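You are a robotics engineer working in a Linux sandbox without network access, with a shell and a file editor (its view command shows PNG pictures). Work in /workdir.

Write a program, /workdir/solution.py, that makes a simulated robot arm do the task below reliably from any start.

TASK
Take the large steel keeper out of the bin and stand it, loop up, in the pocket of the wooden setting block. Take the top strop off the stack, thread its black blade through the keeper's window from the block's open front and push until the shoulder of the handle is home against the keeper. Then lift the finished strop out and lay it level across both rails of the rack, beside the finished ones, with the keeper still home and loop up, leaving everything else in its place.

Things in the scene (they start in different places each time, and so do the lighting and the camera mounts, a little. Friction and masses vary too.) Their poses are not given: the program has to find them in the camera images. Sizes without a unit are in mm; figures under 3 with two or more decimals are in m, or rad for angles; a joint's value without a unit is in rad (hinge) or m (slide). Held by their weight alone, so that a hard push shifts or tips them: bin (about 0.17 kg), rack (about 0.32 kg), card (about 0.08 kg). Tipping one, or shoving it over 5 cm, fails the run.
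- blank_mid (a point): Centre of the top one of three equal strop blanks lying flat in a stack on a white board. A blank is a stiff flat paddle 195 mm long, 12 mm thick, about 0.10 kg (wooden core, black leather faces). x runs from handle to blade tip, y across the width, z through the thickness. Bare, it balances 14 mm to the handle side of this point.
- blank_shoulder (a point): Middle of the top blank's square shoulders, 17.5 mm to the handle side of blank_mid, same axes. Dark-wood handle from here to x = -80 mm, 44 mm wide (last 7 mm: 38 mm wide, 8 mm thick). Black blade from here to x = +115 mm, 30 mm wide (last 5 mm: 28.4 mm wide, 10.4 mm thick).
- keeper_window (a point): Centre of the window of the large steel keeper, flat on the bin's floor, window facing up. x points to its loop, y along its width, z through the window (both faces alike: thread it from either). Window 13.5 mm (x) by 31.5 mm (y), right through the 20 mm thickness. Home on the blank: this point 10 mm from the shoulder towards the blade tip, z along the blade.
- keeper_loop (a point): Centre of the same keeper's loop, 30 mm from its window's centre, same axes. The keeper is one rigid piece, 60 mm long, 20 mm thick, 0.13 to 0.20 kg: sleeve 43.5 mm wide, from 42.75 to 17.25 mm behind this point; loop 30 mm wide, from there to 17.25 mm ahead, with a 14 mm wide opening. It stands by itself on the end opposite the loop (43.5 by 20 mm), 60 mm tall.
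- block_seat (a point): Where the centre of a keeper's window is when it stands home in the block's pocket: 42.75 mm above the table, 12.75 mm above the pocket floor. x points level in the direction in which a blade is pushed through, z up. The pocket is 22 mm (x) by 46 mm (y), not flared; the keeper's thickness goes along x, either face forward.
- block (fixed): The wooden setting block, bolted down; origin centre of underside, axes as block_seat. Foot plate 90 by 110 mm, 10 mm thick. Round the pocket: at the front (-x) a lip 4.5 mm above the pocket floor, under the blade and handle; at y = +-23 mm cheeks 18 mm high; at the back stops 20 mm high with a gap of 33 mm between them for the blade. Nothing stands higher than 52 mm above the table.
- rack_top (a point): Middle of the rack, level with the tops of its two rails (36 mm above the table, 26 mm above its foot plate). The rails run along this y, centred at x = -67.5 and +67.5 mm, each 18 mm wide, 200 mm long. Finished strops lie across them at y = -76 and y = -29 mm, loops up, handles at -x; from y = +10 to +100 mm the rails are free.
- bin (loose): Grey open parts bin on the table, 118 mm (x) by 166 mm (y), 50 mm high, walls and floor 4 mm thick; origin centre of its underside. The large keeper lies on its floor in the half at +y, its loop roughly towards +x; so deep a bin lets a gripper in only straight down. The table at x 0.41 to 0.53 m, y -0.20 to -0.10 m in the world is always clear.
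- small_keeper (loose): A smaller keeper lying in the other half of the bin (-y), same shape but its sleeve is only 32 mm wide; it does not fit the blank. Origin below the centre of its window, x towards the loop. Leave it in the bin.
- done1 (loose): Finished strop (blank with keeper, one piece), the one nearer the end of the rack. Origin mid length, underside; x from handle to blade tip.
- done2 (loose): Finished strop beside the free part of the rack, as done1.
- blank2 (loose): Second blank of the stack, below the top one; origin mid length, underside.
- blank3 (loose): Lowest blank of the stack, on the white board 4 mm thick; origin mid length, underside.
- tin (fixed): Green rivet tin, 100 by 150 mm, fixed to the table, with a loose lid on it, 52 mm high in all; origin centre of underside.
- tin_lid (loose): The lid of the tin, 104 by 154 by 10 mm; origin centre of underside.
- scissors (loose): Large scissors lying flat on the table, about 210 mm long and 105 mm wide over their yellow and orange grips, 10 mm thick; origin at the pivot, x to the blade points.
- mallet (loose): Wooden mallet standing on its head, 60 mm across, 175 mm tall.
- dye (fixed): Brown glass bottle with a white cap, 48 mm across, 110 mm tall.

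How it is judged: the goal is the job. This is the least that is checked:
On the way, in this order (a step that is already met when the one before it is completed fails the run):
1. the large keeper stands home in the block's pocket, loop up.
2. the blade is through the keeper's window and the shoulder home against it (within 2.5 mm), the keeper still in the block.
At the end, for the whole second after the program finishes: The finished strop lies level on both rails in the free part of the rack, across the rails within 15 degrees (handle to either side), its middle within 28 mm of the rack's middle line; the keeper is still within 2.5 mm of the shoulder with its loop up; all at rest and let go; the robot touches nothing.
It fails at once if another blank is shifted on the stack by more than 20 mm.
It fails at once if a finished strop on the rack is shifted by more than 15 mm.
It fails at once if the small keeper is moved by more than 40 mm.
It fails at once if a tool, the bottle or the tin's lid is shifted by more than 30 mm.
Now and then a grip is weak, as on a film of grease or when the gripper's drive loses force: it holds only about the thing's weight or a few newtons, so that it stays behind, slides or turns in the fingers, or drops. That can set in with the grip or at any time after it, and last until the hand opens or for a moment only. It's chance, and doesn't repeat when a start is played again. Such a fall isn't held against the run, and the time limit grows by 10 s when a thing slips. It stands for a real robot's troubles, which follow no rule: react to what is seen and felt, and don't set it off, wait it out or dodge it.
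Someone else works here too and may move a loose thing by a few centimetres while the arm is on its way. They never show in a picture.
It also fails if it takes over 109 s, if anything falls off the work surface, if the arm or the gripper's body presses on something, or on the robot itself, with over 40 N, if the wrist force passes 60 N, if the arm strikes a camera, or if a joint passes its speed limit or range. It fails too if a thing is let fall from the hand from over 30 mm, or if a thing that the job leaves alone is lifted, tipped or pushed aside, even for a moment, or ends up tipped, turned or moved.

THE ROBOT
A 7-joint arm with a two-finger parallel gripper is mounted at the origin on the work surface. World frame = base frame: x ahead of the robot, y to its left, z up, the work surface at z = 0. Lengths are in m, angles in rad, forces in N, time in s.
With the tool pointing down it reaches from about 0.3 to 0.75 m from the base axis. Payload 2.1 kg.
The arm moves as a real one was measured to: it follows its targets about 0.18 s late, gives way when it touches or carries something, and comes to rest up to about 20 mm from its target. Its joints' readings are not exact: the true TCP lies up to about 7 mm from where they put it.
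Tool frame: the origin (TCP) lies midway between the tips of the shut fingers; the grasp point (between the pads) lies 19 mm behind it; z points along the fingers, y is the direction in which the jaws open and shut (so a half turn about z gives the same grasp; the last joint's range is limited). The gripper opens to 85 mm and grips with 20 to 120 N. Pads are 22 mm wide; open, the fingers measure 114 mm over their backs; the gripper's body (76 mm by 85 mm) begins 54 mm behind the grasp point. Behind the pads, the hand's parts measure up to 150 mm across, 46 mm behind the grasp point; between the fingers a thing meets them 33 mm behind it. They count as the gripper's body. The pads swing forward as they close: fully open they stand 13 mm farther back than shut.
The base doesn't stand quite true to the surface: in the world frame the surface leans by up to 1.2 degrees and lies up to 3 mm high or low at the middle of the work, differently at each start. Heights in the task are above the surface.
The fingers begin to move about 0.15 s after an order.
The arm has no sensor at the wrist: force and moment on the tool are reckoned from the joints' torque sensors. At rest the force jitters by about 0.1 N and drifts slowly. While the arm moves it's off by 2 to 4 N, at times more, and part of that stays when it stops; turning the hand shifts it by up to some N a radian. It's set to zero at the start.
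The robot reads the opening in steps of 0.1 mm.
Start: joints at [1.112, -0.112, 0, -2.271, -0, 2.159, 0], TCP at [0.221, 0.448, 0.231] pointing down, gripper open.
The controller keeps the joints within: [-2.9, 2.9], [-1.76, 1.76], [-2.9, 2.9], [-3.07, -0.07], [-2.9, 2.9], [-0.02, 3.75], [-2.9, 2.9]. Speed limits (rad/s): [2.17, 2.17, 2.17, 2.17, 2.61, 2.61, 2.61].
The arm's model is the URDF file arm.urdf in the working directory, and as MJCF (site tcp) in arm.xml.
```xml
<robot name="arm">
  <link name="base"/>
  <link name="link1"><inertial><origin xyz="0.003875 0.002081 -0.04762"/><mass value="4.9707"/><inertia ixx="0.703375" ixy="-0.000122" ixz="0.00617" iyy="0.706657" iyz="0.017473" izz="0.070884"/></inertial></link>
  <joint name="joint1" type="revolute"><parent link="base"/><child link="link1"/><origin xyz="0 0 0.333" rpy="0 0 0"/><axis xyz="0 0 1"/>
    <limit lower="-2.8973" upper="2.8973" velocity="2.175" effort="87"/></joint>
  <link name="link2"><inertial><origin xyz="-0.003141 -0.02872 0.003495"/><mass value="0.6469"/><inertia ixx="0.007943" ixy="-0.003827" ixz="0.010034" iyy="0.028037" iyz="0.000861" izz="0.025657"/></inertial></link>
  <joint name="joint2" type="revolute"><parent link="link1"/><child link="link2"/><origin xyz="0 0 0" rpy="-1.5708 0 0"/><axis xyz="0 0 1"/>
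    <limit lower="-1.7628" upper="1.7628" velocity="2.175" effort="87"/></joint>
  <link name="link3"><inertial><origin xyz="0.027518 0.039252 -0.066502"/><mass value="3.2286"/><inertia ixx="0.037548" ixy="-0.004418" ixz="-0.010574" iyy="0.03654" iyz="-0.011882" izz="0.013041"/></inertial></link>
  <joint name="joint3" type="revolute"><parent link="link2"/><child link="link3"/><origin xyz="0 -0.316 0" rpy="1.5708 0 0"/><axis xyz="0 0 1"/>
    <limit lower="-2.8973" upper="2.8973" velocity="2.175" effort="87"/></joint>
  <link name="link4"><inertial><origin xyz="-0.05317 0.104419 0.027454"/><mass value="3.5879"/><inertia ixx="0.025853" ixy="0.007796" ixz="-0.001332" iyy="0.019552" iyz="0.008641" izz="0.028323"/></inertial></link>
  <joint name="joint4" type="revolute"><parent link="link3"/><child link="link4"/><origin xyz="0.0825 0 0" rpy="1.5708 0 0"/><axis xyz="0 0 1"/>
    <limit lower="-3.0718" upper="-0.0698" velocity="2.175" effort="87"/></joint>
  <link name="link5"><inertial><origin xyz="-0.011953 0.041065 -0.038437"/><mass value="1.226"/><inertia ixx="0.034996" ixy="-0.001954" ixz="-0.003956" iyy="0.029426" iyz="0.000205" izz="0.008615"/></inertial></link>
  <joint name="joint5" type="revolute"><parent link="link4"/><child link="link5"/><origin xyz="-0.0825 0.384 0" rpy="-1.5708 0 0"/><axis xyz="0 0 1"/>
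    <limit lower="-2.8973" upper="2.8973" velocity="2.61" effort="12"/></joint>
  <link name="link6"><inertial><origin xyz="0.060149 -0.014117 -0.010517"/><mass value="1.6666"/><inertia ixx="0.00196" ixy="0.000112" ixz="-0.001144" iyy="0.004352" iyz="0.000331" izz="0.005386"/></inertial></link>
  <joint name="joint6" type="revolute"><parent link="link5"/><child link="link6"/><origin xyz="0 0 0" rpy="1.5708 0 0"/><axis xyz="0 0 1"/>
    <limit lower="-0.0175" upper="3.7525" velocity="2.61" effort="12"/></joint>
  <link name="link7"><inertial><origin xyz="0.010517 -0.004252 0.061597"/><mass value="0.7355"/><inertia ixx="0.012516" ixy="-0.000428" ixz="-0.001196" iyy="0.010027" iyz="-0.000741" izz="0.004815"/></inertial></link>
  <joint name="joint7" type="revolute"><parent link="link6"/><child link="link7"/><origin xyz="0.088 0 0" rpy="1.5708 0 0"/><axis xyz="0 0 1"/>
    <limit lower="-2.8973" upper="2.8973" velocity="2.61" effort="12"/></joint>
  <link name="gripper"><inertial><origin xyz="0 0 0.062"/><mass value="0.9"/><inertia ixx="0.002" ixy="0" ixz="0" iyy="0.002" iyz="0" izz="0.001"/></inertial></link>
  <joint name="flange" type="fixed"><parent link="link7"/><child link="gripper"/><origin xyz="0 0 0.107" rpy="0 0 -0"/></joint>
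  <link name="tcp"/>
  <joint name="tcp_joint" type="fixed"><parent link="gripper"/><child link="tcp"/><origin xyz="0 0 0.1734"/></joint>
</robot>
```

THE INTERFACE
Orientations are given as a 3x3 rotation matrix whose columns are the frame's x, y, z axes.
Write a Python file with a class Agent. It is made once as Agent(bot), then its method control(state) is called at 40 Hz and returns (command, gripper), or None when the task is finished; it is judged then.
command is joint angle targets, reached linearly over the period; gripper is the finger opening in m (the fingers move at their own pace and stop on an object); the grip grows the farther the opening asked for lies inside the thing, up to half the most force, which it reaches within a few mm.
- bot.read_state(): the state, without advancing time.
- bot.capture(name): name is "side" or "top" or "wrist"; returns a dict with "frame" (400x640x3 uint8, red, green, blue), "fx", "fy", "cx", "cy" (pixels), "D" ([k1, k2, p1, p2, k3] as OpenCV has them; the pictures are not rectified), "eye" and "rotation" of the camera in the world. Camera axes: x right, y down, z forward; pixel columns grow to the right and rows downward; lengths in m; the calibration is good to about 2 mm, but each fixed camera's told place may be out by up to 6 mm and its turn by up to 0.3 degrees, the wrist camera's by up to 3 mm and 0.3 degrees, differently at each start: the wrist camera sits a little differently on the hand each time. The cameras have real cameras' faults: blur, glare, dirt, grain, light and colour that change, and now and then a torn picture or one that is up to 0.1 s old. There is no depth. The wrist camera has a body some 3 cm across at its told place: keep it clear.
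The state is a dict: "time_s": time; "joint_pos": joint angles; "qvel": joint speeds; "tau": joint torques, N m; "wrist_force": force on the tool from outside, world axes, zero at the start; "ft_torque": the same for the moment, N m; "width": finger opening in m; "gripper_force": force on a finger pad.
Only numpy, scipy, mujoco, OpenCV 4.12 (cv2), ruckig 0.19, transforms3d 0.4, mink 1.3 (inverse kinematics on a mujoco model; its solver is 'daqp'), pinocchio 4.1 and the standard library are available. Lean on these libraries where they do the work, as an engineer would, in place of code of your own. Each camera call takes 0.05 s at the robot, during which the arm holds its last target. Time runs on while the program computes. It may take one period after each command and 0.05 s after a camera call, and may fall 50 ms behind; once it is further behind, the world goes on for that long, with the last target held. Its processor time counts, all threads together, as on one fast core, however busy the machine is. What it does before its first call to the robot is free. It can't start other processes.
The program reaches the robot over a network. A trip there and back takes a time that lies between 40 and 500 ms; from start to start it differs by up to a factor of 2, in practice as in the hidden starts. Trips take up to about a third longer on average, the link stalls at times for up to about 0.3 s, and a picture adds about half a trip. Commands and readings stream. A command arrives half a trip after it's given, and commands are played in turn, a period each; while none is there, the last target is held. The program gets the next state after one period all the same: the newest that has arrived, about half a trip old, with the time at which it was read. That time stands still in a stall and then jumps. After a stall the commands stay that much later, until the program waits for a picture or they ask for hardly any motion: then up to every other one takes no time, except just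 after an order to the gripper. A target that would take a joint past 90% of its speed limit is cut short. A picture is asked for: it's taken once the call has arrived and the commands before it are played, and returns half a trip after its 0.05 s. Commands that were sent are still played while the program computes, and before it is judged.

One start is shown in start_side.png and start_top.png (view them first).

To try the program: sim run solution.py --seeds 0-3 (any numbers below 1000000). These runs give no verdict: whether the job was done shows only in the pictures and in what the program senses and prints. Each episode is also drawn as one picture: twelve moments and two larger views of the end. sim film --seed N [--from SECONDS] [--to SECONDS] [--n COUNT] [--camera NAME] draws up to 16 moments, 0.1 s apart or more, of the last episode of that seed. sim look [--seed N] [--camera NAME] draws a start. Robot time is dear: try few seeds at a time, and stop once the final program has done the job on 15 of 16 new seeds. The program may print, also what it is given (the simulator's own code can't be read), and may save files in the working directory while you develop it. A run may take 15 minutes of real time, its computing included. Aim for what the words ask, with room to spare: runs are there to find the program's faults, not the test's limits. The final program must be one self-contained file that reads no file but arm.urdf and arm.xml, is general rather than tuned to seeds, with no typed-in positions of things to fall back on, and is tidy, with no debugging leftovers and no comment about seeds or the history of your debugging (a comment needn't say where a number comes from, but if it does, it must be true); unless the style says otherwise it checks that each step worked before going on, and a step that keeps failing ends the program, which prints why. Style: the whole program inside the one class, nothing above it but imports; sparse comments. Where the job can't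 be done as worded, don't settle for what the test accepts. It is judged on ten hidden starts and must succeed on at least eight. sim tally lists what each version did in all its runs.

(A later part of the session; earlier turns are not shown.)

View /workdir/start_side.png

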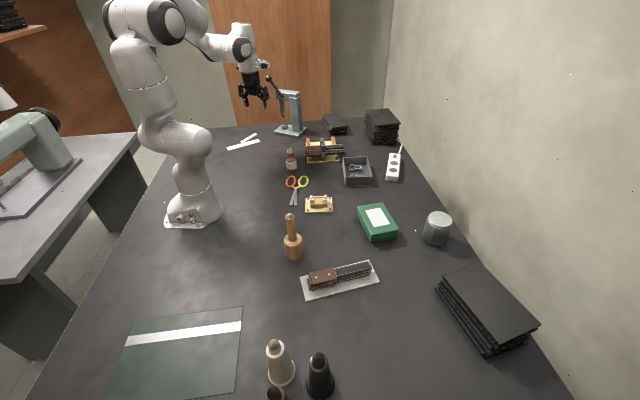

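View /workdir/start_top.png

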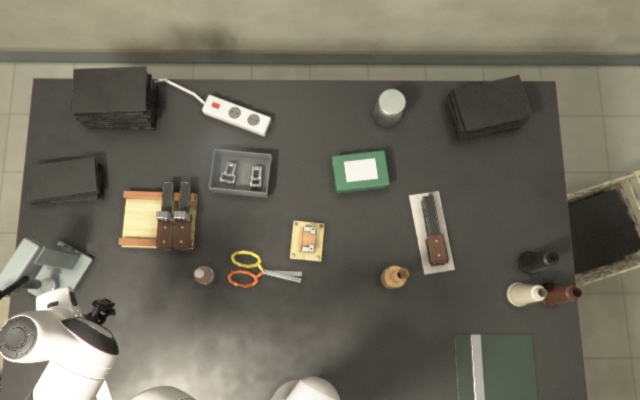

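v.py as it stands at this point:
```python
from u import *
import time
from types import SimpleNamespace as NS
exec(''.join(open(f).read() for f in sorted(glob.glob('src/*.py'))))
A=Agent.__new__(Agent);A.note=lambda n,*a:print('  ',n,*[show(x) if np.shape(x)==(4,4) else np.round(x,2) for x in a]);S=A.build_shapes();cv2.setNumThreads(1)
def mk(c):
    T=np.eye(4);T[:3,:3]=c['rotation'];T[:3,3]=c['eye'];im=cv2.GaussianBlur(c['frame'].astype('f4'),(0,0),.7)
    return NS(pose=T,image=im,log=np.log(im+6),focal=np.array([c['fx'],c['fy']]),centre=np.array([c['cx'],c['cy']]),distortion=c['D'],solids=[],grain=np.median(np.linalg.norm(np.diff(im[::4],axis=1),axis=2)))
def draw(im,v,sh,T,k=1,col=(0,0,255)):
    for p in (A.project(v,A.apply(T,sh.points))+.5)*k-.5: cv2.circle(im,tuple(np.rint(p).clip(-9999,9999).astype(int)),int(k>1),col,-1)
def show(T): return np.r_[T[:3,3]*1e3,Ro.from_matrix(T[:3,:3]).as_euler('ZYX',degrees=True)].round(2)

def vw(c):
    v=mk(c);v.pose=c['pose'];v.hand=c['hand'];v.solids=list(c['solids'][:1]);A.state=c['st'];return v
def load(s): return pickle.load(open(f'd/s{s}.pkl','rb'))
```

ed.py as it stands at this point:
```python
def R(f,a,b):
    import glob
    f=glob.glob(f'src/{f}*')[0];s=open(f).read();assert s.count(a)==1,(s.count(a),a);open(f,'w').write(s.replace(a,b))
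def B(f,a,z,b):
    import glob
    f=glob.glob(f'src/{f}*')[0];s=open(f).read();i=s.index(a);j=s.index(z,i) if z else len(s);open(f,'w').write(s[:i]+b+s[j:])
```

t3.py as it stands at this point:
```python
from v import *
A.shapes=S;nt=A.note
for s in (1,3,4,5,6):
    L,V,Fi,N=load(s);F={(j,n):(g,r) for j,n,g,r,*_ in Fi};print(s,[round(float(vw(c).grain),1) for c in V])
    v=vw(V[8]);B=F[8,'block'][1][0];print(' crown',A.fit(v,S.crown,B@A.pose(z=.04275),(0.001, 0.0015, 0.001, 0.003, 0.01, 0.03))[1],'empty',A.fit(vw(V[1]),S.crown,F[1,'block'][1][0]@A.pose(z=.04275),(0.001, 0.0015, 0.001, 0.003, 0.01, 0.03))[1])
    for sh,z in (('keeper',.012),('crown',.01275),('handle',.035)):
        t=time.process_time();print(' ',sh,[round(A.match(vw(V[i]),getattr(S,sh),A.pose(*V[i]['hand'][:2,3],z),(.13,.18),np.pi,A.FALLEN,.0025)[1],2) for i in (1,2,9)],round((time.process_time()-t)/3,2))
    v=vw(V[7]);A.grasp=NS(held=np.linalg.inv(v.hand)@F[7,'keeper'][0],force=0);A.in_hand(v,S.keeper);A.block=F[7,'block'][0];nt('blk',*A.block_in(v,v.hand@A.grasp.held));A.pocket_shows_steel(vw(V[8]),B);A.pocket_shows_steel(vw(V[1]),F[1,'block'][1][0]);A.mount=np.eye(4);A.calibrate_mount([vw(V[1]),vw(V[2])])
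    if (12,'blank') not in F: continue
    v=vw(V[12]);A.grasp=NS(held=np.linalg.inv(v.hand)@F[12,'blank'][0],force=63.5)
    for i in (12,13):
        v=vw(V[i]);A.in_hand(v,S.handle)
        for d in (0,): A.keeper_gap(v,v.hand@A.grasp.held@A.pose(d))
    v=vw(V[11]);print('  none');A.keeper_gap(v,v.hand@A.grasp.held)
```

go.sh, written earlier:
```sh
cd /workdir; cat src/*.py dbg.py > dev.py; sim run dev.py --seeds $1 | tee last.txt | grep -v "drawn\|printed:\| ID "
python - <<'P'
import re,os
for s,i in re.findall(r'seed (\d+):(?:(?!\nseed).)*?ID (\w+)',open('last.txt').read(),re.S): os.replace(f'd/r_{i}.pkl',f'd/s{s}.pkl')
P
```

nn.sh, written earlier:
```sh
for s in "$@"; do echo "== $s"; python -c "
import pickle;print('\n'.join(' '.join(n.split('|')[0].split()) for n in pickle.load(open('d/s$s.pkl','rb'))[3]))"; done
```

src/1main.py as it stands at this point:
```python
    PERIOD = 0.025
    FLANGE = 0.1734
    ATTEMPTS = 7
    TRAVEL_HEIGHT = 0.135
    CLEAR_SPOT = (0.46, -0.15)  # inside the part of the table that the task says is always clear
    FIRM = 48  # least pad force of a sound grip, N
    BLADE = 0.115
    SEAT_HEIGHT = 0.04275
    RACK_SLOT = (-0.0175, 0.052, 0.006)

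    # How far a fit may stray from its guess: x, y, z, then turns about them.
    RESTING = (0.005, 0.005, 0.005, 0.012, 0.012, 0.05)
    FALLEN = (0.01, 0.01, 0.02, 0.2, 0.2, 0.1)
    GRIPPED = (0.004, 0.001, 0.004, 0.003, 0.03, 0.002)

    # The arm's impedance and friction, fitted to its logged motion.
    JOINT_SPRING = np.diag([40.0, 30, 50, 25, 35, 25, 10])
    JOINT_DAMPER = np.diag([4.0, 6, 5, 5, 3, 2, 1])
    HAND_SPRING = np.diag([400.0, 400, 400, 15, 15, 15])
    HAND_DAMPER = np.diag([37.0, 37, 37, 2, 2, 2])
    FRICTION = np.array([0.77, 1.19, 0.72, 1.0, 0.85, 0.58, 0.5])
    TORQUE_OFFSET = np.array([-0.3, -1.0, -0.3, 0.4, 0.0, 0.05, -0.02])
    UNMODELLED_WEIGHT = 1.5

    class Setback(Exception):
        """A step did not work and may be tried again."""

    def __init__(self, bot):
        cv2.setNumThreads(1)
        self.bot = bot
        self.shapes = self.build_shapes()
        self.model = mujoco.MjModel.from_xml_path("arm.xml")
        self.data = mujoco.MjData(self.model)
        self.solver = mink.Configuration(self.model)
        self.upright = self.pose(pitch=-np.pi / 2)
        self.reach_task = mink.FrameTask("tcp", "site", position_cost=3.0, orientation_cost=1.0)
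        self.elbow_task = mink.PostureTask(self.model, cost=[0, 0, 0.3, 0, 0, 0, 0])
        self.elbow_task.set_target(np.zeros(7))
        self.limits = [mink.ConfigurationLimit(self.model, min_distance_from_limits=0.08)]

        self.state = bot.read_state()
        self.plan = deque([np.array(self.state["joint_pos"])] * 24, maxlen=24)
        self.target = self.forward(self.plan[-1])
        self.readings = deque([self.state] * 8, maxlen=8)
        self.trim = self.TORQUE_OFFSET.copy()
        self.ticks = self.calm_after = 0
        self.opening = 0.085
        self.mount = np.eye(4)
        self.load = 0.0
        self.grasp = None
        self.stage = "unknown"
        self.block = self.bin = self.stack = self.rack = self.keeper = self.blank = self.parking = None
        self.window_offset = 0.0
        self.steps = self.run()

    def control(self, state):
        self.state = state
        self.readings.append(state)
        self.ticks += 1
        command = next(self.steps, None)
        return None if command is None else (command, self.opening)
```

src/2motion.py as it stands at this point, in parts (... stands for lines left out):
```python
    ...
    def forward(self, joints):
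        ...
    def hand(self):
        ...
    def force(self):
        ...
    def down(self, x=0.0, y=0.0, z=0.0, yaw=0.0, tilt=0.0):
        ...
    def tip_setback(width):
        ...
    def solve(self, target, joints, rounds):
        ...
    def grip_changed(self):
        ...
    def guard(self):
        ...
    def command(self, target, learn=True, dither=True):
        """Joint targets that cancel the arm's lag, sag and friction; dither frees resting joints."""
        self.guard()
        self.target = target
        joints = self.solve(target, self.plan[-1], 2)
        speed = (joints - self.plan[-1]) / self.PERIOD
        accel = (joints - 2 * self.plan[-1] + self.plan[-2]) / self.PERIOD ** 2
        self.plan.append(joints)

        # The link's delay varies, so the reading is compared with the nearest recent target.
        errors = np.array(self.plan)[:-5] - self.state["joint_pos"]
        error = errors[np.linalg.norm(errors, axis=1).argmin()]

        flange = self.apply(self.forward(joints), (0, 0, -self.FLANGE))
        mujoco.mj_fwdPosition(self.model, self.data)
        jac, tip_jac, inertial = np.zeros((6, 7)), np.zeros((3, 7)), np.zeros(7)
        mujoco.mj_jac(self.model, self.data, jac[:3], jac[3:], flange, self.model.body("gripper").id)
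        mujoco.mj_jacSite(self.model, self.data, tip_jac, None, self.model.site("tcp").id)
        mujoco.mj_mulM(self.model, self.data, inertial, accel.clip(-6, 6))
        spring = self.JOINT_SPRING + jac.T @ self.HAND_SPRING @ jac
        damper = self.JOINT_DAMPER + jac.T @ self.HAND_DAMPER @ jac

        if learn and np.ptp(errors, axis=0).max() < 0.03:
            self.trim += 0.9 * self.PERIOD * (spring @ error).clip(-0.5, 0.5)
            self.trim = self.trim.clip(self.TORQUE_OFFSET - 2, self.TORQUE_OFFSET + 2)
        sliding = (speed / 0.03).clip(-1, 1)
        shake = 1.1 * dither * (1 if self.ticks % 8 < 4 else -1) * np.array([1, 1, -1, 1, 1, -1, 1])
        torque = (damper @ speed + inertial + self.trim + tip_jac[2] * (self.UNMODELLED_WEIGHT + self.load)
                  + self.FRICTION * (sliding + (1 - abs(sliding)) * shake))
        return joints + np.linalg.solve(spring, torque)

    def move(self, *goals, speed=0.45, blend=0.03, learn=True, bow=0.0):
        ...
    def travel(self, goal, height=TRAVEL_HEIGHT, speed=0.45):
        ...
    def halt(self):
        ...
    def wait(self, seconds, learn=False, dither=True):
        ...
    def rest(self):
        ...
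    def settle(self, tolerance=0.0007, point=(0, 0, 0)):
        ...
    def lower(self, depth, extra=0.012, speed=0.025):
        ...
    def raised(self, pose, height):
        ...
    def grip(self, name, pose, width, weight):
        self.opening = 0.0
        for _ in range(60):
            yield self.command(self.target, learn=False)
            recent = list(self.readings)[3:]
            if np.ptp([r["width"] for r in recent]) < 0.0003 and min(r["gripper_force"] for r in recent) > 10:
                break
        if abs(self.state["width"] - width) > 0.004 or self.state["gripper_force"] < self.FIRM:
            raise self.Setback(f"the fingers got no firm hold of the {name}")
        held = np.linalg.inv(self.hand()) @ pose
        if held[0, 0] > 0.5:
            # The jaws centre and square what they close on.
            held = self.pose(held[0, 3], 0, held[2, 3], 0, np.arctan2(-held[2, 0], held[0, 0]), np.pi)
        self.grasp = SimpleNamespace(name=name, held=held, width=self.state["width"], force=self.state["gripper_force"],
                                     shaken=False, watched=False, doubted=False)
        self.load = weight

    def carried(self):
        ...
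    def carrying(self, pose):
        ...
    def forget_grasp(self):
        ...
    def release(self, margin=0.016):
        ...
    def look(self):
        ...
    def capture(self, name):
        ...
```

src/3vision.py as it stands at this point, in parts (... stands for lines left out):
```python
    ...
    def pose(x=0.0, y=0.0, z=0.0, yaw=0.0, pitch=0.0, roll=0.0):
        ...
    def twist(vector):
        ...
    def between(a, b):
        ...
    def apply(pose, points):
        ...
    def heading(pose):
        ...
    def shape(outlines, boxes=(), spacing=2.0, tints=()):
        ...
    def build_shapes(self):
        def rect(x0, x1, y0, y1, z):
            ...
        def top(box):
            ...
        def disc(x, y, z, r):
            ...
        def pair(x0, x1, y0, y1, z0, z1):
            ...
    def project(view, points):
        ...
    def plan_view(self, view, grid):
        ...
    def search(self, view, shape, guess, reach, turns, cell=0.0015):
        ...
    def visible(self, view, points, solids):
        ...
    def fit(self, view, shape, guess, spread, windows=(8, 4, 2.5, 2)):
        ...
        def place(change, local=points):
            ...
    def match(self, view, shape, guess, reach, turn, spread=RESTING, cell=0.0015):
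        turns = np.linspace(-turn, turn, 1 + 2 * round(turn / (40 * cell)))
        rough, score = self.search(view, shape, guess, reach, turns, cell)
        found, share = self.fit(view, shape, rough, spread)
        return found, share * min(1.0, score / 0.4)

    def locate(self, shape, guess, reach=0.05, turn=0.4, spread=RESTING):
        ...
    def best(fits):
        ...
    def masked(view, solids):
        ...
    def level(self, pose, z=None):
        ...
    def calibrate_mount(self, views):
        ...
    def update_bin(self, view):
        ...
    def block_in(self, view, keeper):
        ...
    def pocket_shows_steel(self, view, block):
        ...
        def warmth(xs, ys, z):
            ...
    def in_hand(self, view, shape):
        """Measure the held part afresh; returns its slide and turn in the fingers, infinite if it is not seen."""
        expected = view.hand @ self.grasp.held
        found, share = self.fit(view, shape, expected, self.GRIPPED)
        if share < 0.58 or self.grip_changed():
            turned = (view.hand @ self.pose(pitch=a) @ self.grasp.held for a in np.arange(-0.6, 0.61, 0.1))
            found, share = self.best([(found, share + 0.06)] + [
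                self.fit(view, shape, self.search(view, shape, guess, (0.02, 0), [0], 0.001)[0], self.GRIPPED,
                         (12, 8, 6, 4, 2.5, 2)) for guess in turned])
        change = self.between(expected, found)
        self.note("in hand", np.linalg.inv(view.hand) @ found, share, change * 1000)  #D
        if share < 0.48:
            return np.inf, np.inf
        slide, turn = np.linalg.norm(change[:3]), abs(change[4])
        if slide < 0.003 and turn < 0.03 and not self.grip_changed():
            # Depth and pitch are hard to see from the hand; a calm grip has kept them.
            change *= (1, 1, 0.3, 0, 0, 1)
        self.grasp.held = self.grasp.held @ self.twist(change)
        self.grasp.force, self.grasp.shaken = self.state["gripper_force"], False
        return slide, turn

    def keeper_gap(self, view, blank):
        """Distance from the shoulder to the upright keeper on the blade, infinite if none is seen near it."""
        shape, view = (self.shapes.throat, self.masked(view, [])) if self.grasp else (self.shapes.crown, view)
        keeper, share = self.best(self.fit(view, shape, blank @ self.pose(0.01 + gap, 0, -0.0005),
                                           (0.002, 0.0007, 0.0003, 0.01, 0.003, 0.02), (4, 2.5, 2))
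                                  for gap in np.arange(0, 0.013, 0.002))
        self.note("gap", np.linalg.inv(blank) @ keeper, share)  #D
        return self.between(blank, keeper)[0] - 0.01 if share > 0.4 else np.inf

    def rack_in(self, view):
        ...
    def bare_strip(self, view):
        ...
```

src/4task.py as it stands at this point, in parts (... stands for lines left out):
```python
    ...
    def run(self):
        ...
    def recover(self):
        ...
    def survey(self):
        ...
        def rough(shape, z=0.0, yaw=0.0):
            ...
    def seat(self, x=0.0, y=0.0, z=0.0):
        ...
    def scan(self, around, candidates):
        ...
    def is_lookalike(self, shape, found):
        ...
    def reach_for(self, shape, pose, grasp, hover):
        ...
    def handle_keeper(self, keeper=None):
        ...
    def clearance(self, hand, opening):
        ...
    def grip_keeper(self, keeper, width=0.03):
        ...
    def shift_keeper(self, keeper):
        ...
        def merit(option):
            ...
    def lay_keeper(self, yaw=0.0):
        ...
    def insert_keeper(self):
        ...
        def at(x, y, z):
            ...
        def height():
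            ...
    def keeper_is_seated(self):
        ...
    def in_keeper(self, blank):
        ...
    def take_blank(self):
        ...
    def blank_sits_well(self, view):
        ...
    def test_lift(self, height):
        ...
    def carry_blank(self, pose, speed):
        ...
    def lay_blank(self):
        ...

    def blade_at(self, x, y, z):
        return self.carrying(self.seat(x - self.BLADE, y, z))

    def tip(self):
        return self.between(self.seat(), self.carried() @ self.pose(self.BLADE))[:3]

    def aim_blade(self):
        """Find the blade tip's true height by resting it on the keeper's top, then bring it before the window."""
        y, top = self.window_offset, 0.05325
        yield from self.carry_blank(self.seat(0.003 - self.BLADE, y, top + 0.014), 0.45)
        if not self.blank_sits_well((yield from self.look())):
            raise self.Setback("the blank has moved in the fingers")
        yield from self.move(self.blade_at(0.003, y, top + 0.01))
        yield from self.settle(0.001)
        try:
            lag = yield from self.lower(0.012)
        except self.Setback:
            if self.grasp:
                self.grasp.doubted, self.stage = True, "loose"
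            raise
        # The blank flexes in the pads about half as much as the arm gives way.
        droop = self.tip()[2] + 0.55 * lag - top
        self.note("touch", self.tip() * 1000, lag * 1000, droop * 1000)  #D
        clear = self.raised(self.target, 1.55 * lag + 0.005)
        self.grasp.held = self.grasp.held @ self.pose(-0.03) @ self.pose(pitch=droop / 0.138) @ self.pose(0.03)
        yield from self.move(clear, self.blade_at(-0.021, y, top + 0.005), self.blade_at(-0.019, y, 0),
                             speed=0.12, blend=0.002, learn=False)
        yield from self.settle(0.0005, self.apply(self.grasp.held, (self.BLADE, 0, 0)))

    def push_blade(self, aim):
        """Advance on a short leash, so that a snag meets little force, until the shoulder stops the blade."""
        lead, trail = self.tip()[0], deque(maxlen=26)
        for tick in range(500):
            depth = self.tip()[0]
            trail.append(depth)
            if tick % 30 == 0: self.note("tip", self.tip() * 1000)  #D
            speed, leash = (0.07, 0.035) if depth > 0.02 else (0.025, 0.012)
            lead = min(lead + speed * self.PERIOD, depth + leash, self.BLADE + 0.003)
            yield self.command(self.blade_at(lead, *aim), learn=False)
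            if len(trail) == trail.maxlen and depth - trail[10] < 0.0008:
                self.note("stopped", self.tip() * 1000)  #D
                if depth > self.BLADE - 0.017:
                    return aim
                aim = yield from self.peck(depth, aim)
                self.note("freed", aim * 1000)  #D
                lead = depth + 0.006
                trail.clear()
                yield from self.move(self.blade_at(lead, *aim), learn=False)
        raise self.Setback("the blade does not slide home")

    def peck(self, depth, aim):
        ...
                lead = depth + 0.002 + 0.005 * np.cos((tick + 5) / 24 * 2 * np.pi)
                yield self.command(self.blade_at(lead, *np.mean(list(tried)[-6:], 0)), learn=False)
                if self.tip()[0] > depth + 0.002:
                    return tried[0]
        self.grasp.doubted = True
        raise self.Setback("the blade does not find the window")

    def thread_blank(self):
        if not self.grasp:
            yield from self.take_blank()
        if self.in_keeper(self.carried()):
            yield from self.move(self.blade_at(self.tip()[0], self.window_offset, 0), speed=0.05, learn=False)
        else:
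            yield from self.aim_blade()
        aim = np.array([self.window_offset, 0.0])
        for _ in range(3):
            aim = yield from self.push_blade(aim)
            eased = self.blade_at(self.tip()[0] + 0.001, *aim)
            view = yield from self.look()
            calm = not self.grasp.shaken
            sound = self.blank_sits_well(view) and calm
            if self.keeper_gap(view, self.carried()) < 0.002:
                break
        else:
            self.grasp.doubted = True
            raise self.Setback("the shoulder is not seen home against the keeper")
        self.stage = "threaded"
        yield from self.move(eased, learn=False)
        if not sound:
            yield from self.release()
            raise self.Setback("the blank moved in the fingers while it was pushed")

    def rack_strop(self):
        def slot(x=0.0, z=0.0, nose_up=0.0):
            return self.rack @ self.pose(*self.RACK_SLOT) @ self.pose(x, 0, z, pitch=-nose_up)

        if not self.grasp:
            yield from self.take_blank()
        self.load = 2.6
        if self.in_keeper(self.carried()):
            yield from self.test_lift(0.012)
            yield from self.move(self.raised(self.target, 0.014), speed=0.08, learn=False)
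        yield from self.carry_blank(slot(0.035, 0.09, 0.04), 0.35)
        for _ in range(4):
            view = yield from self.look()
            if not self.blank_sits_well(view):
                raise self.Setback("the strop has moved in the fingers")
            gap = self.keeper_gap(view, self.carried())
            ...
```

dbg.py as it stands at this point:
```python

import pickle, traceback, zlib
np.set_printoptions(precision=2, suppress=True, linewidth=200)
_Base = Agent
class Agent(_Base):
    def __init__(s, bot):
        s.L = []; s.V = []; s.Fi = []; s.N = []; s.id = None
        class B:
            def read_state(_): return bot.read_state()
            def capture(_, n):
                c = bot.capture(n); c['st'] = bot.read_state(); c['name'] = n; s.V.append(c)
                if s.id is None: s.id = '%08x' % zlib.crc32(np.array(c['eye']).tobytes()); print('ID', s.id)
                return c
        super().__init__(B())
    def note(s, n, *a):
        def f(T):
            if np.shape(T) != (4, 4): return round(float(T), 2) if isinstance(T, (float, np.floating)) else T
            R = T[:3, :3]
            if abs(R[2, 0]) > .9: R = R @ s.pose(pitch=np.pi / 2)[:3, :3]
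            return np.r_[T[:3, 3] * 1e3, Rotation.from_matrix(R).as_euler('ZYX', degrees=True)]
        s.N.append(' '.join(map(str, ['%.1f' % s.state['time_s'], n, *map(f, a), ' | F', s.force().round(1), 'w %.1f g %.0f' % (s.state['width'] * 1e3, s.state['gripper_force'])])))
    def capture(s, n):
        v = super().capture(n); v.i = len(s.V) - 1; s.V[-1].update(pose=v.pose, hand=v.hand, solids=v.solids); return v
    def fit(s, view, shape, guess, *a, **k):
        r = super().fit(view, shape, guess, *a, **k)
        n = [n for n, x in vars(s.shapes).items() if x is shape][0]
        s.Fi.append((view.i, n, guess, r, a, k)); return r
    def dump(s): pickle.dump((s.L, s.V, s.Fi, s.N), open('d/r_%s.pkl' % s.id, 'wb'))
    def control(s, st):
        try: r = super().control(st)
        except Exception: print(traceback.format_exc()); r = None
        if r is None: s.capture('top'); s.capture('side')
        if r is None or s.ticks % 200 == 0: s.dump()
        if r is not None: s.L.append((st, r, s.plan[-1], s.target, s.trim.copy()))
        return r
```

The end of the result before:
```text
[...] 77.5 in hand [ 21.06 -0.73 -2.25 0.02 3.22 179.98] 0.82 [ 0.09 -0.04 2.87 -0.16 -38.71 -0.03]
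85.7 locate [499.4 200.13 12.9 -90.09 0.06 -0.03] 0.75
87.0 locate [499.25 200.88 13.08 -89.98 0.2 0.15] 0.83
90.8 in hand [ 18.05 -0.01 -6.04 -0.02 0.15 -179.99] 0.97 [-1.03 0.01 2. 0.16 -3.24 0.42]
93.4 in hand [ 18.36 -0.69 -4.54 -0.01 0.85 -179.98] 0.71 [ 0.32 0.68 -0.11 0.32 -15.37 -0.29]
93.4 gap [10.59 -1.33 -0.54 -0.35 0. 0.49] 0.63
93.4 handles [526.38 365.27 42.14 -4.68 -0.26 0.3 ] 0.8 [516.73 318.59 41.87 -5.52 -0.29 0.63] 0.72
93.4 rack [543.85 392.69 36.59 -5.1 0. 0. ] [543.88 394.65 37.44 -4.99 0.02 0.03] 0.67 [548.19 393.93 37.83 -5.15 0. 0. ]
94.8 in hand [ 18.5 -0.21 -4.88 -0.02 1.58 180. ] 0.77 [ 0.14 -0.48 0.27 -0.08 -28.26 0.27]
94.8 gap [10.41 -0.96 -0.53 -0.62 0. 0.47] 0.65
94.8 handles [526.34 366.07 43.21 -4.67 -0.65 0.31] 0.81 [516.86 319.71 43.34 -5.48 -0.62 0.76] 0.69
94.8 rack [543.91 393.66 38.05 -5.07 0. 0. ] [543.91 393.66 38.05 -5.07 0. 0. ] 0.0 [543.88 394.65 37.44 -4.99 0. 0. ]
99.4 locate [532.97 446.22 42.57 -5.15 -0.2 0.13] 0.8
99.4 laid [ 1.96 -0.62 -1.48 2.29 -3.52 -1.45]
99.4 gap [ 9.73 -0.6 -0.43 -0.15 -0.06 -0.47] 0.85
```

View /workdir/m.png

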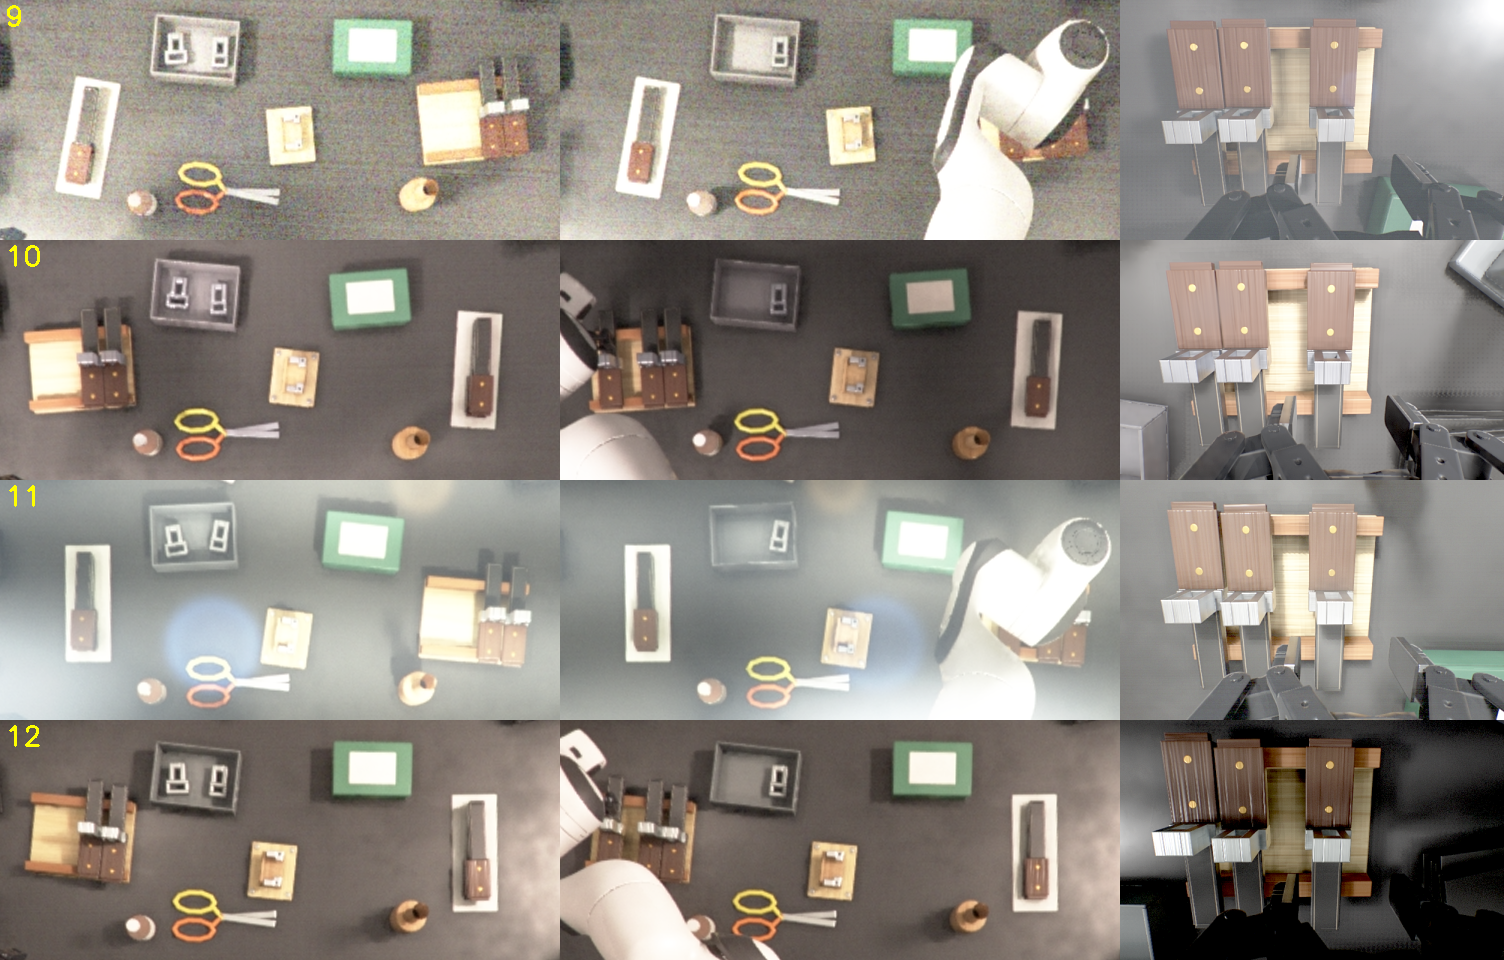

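```bash
cd /workdir; cat > t6.py <<'E'
from v import *
import sys
pn=[]
for s in sys.argv[1:]:
    L,V,Fi,N=load(s);n=[x for x in N if ' touch ' in x][0];t1=float(n.split()[0])
    t0=max(c['st']['time_s'] for c in V if c['st']['time_s']<t1)
    X=[x for x in L if t0+.3<x[0]['time_s']<t1+.05];z=np.array([(lambda p,R:(p+R@[.134,0,0])[2])(*fk(x[0]['joint_pos'])) for x in X])*1e3;g=np.array([x[0]['gripper_force'] for x in X]);F=np.array([x[0]['wrist_force'][2] for x in X])
    z-=z[-8:].mean();k=np.argmax(abs(g-g[0])>.04);print(s,n.split('|')[0],'onset',z[k].round(2),'dF',(F[-8:].mean()-F[:8].mean()).round(1),'dips',[round(x[0]['time_s'],1) for a,x in zip(L,L[1:]) if x[1][1]==0 and a[0]['gripper_force']>55>x[0]['gripper_force']])
    pn.append((s,[(-z,(g-g[0])*10),(-z,F-F[:8].mean())]))
plot(pn,W=900)
E
python t6.py 5 7 8 9 10 11 12
```

View /workdir/m.png

```text
5 41.9 touch [ 2.98 -0.13 50.83] 3.68 -0.39   onset 1.39 dF 2.6 dips [105.0]
7 51.7 touch [ 3.03  0.91 51.93] 4.66 1.24   onset 3.37 dF 3.3 dips [37.9, 45.5]
8 45.5 touch [ 2.86  0.38 51.84] 4.74 1.2   onset 3.11 dF 2.7 dips [64.0, 93.0]
9 44.3 touch [ 2.91  1.31 51.58] 4.32 0.7   onset 3.22 dF 1.9 dips []
10 52.5 touch [ 2.92  1.44 51.92] 4.62 1.21   onset 3.49 dF 4.3 dips [25.5]
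11 63.5 touch [ 2.96 -1.26 49.85] 2.69 -1.92   onset 2.56 dF -1.2 dips [40.5, 51.3]
12 46.2 touch [ 2.78  0.49 50.35] 3.18 -1.15   onset 4.27 dF 4.2 dips []
```

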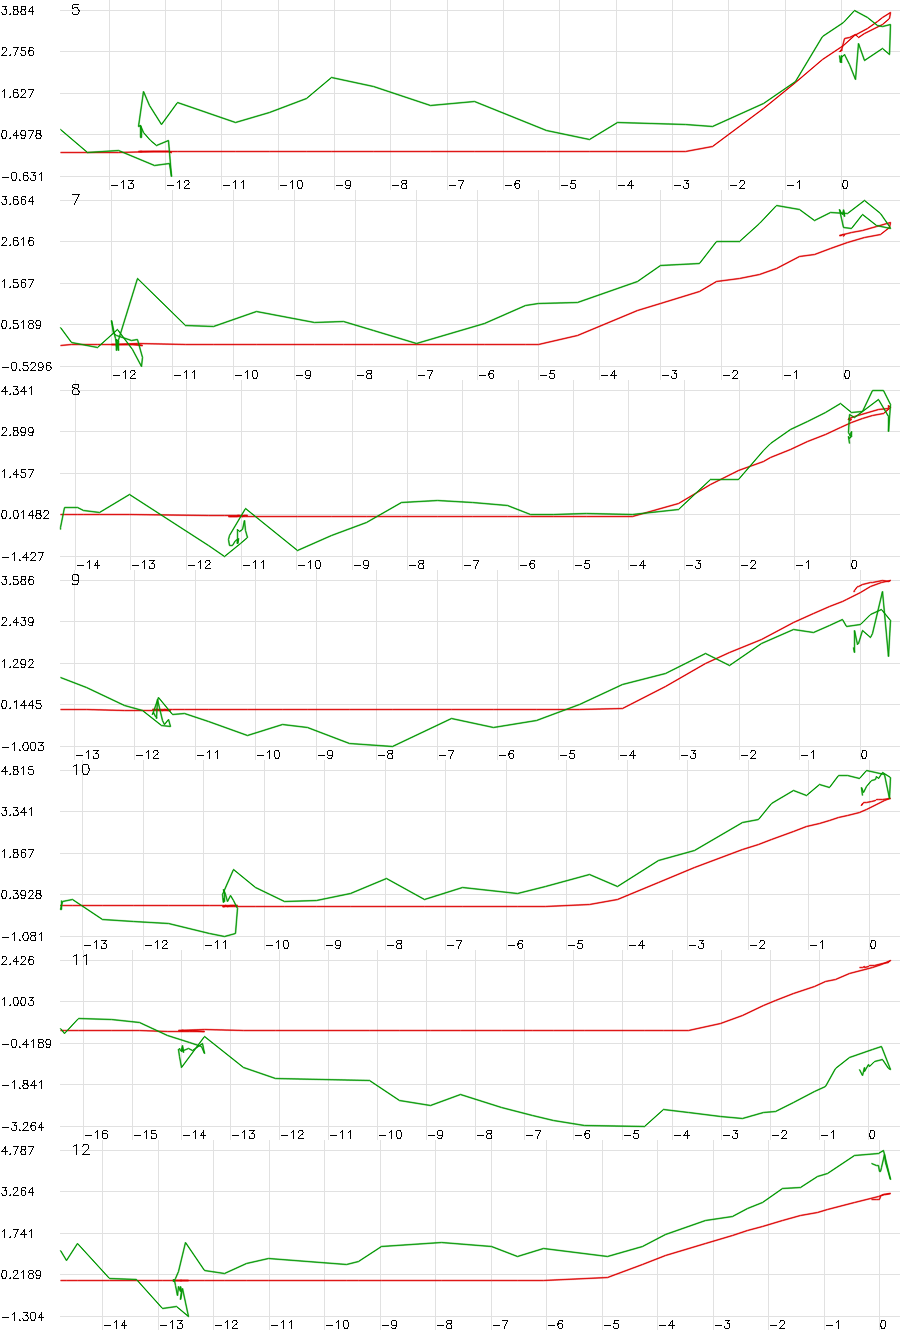

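```bash
cd /workdir; python - <<'E'
from ed import *
R(1,"        self.trim =","        self.history = []\n        self.trim =")
R(1,"        self.ticks += 1","        self.history.append(state)\n        self.ticks += 1")
R(2,"0.9 * self.PERIOD","1.3 * self.PERIOD")
B(3,"        found, share = self.fit(view, shape, expected, self.GRIPPED)","    def keeper_gap",'''        found, share = self.fit(view, shape, expected, self.GRIPPED)
        calm = not self.grip_changed()
        if share < 0.5 or not calm:
            turned = (view.hand @ self.pose(pitch=a) @ self.grasp.held for a in np.arange(-0.42, 0.43, 0.07))
            starts = [self.search(view, shape, guess @ self.pose(z=z), (0.02, 0), [0], 0.001)[0]
                      for guess in turned for z in (0, -0.005)]
            found, share = self.best([(found, share + 0.12 * calm)]
                                     + [self.fit(view, shape, start, self.GRIPPED) for start in starts])
        change = self.between(expected, found)
        self.note("in hand", np.linalg.inv(view.hand) @ found, share, calm)  #D
        if share < 0.45:
            return np.inf, np.inf
        slide, turn = np.linalg.norm(change[:3]), abs(change[4])
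        if calm and slide < 0.007 and turn < 0.08:
            # Depth and pitch are hard to see from the hand; a calm grip has kept them.
            change *= (0, 1, 0, 0, 0, 1)
        self.grasp.held, self.grasp.seen = self.grasp.held @ self.twist(change), found
        self.grasp.force, self.grasp.shaken = self.state["gripper_force"], False
        return slide, turn

''')
R(2,"shaken=False, watched","seen=pose, shaken=False, watched")
R(4,"if self.keeper_gap(view, self.carried())","if self.keeper_gap(view, self.grasp.seen)")
R(4,"gap = self.keeper_gap(view, self.carried())","gap = self.keeper_gap(view, self.grasp.seen)")
R(3,"        found, share = self.fit(view, shape, rough, spread)\n",'''        sight = view.pose[:3, 3] - self.apply(rough, shape.points.mean(0))
        found, share = self.best(self.fit(view, shape, self.pose(*sight * k) @ rough, spread) for k in (0, -0.025, 0.025))
''')
R(4,"        try:\n            lag =","        self.history = [self.state]\n        try:\n            lag =")
B(4,"        # The blank flexes","        self.grasp.held = self.grasp.held @ self.pose(-0.03)",'''        flex = self.flex(lag)
        droop = self.tip()[2] + flex - top
        self.note("touch", self.tip() * 1000, lag * 1000, flex * 1000, droop * 1000)  #D
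        clear = self.raised(self.target, lag + flex + 0.005)
''')
R(4,"    def aim_blade(",'''    def flex(self, lag):
        """How far the blank has given in the pads, from the height at which the pad force began to rise."""
        tip = self.grasp.held @ self.pose(self.BLADE)
        heights = np.array([(self.forward(r["joint_pos"]) @ tip)[2, 3] for r in self.history])
        rise = np.array([r["gripper_force"] for r in self.history]) - self.history[0]["gripper_force"]
        early = (rise > 0.1 * rise[-1]) & (rise < 0.7 * rise[-1])
        if rise[-1] < 0.08 or len(set(rise[early])) < 2:
            return 0.85 * lag
        return np.clip(np.polyfit(rise[early], heights[early], 1)[1] - heights[-8:].mean(), 0.3 * lag, 2 * lag)

    def aim_blade(''')
B(4,"                aim = yield from self.peck","    def thread_blank",'''                aim = yield from self.wiggle(depth, aim)
                self.note("freed", aim * 1000, self.tip() * 1000)  #D
                lead = depth + 0.009
                trail.clear()
                yield from self.move(self.blade_at(lead, *aim), learn=False)
        raise self.Setback("the blade does not slide home")

    def wiggle(self, depth, aim):
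        """Circle ever wider under a light, pulsing push until the blade goes on; returns a better aim."""
        for now in np.arange(0, 9, self.PERIOD):
            radius = min(0.008 * now, 0.002 + 0.0005 * now)
            spot = aim + radius * np.array([np.sin(5 * now), 0.9 * np.cos(5 * now)])
            yield self.command(self.blade_at(depth + 0.004 + 0.003 * np.cos(17 * now), *spot), learn=False)
            if self.tip()[0] > depth + 0.002:
                return aim + (0.6 * (self.tip()[1:] - aim)).clip(-0.0015, 0.0015)
        self.grasp.doubted = True
        raise self.Setback("the blade does not find the window")

''')
s=open('dbg.py').read()
s=s.replace("        if r is None: s.capture","        r = s.inject(r) if r else r\n        if r is None: s.capture")
s+='''
    FAULT = {}
    def inject(s, r):
        f = s.FAULT.get(s.id)
        if not f: return r
        if not hasattr(s, 'left'):
            H = s.target; x, y, z = H[:3, 3]; g = s.grasp
            if g and eval(f[0]): s.left = f[1]; s.w0 = s.state['width']; s.note('INJECT')
        if getattr(s, 'left', 0) > 0 and r[1] == 0:
            s.left -= 1; return r[0], s.w0 + f[2]
        elif hasattr(s, 'left'): s.left = 0
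        return r
'''
open('dbg.py','w').write(s)
E
cat > t3.py <<'E'
from v import *
A.shapes=S
L,V,Fi,N=load(10);i=[k for k,c in enumerate(V) if abs(c['st']['time_s']-26.8)<.2][0];g=[x for x in Fi if x[0]==i][0][2]
v=vw(V[i]);A.grasp=NS(held=np.linalg.inv(v.hand)@g,force=0,shaken=True);t=time.process_time();A.in_hand(v,S.keeper);print(time.process_time()-t)
im=cv2.resize(bright(V[i]['frame']),None,fx=4,fy=4,interpolation=cv2.INTER_CUBIC);draw(im,v,S.keeper,A.grasp.seen,4);cv2.imwrite('m.png',im[500:1500,1000:2000])
E
python t3.py; sh go.sh 12-15; sh nn.sh 12 13 14 15 | grep "==\|touch\|stopped\|freed\|SETB\|in block\|laid\|scan\|False"
```

View /workdir/m.png

```text
seed 12: ran (86.37 s, 2.77 s of it while the program computed)
  peaks (forces smoothed over 0.04 s; joint_speed as a share of its limit): {'wrist_N': 15.73, 'joint_speed': 0.76}
    At 42.4 s: the blank did not come up with the fingers.
    At 49.7 s: the blank slipped out of the fingers.
    The finished strop lies on the rack.
seed 13: ran (89.95 s, 3.65 s of it while the program computed)
  peaks (forces smoothed over 0.04 s; joint_speed as a share of its limit): {'wrist_N': 14.66, 'joint_speed': 0.75}
    At 24.6 s: the fingers got no firm hold of the keeper.
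    At 35.6 s: the keeper did not come up soundly.
    The finished strop lies on the rack.
seed 14: ran (63.11 s, 1.86 s of it while the program computed)
  peaks (forces smoothed over 0.04 s; joint_speed as a share of its limit): {'wrist_N': 15.56, 'joint_speed': 0.81}
    The finished strop lies on the rack.
seed 15: ran (63.63 s, 2.01 s of it while the program computed)
  peaks (forces smoothed over 0.04 s; joint_speed as a share of its limit): {'wrist_N': 11.97, 'joint_speed': 0.75}
    The finished strop lies on the rack.
4 run
== 12
28.8 in block [-5.09 -0.09 11.56]
30.4 in block [0.78 0.68 1.74]
42.4 SETBACK the blank did not come up with the fingers
49.7 SETBACK the blank slipped out of the fingers
63.2 touch [ 2.7 0.27 50.08] 2.92 2.49 -0.69
65.8 stopped [-14.6 0.43 0.37]
66.4 freed [ 0.95 -0.09] [-12.51 1.83 -0.16]
67.7 stopped [-6.67 1.45 0.58]
69.6 freed [1.8 1.19] [-3.4 2.36 2.05]
73.1 stopped [103.92 1.99 1.8 ]
84.2 laid [ 2.92 -1.04 -0.65 3.1 1.14 1.69]
== 13
24.6 SETBACK the fingers got no firm hold of the keeper
29.1 scan [ 458.84 -152.12 15.01 -0.53 2.02 0.58] 0.94
29.1 scan [ 458.55 -152.3 16.29 -0.52 2.84 -0.07] 0.94
29.1 scan [ 490.02 -157.6 15.81 -90.53 1.49 11.92] 0.86
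35.6 SETBACK the keeper did not come up soundly
40.0 scan [ 459.55 -152.12 15.52 -0.71 2.2 0.39] 0.93
40.0 scan [ 459.33 -152.26 16.47 -0.73 2.81 -0.14] 0.93
40.0 scan [ 470.09 -157.5 22.42 -90.71 1.78 -10.85] 0.76
51.0 in block [-4.97 -0.29 10.02]
52.8 in block [0.43 0.55 1.99]
70.1 touch [ 2.77 0.72 52.45] 5.33 4.01 3.21
76.0 stopped [104.8 0.28 0.06]
87.6 laid [ 1.9 0.32 -3.83 2.37 1.63 3.7 ]
== 14
27.1 in block [-4.91 -0.01 11.57]
28.7 in block [-1.34 1.66 2.38]
43.0 touch [ 2.65 -0.05 50.21] 3.11 3.12 0.08
46.1 stopped [-5.74 -0.18 0.32]
46.9 freed [0.04 0.51] [-3.45 0.58 0.84]
50.2 stopped [104.64 0.74 0.65]
61.0 laid [-0.23 -2.28 -1.66 1.78 -1.59 -9.73]
== 15
28.4 in block [-5.03 -0.03 11.42]
30.1 in block [0.46 0.72 1.98]
44.5 touch [ 2.93 0.08 51.25] 4.07 3.71 1.71
50.2 stopped [103.86 -0.3 0.94]
61.5 laid [ 0.14 -1.83 -0.69 1.7 -4.39 -0.74]
Traceback (most recent call last):
  File "/workdir/t3.py", line 4, in <module>
    v=vw(V[i]);A.grasp=NS(held=np.linalg.inv(v.hand)@g,force=0,shaken=True);t=time.process_time();A.in_hand(v,S.keeper);print(time.process_time()-t)
                                                                                                  ~~~~~~~~~^^^^^^^^^^^^
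  File "<string>", line 575, in in_hand
  File "/workdir/v.py", line 5, in <lambda>
    A=Agent.__new__(Agent);A.note=lambda n,*a:print('  ',n,*[show(x) if np.shape(x)==(4,4) else np.round(x,2) for x in a]);S=A.build_shapes();cv2.setNumThreads(1)
                                                                                                ~~~~~~~~^^^^^
numpy._core._exceptions._UFuncOutputCastingError: Cannot cast ufunc 'multiply' output from dtype('float64') to dtype('bool') with casting rule 'same_kind'
```

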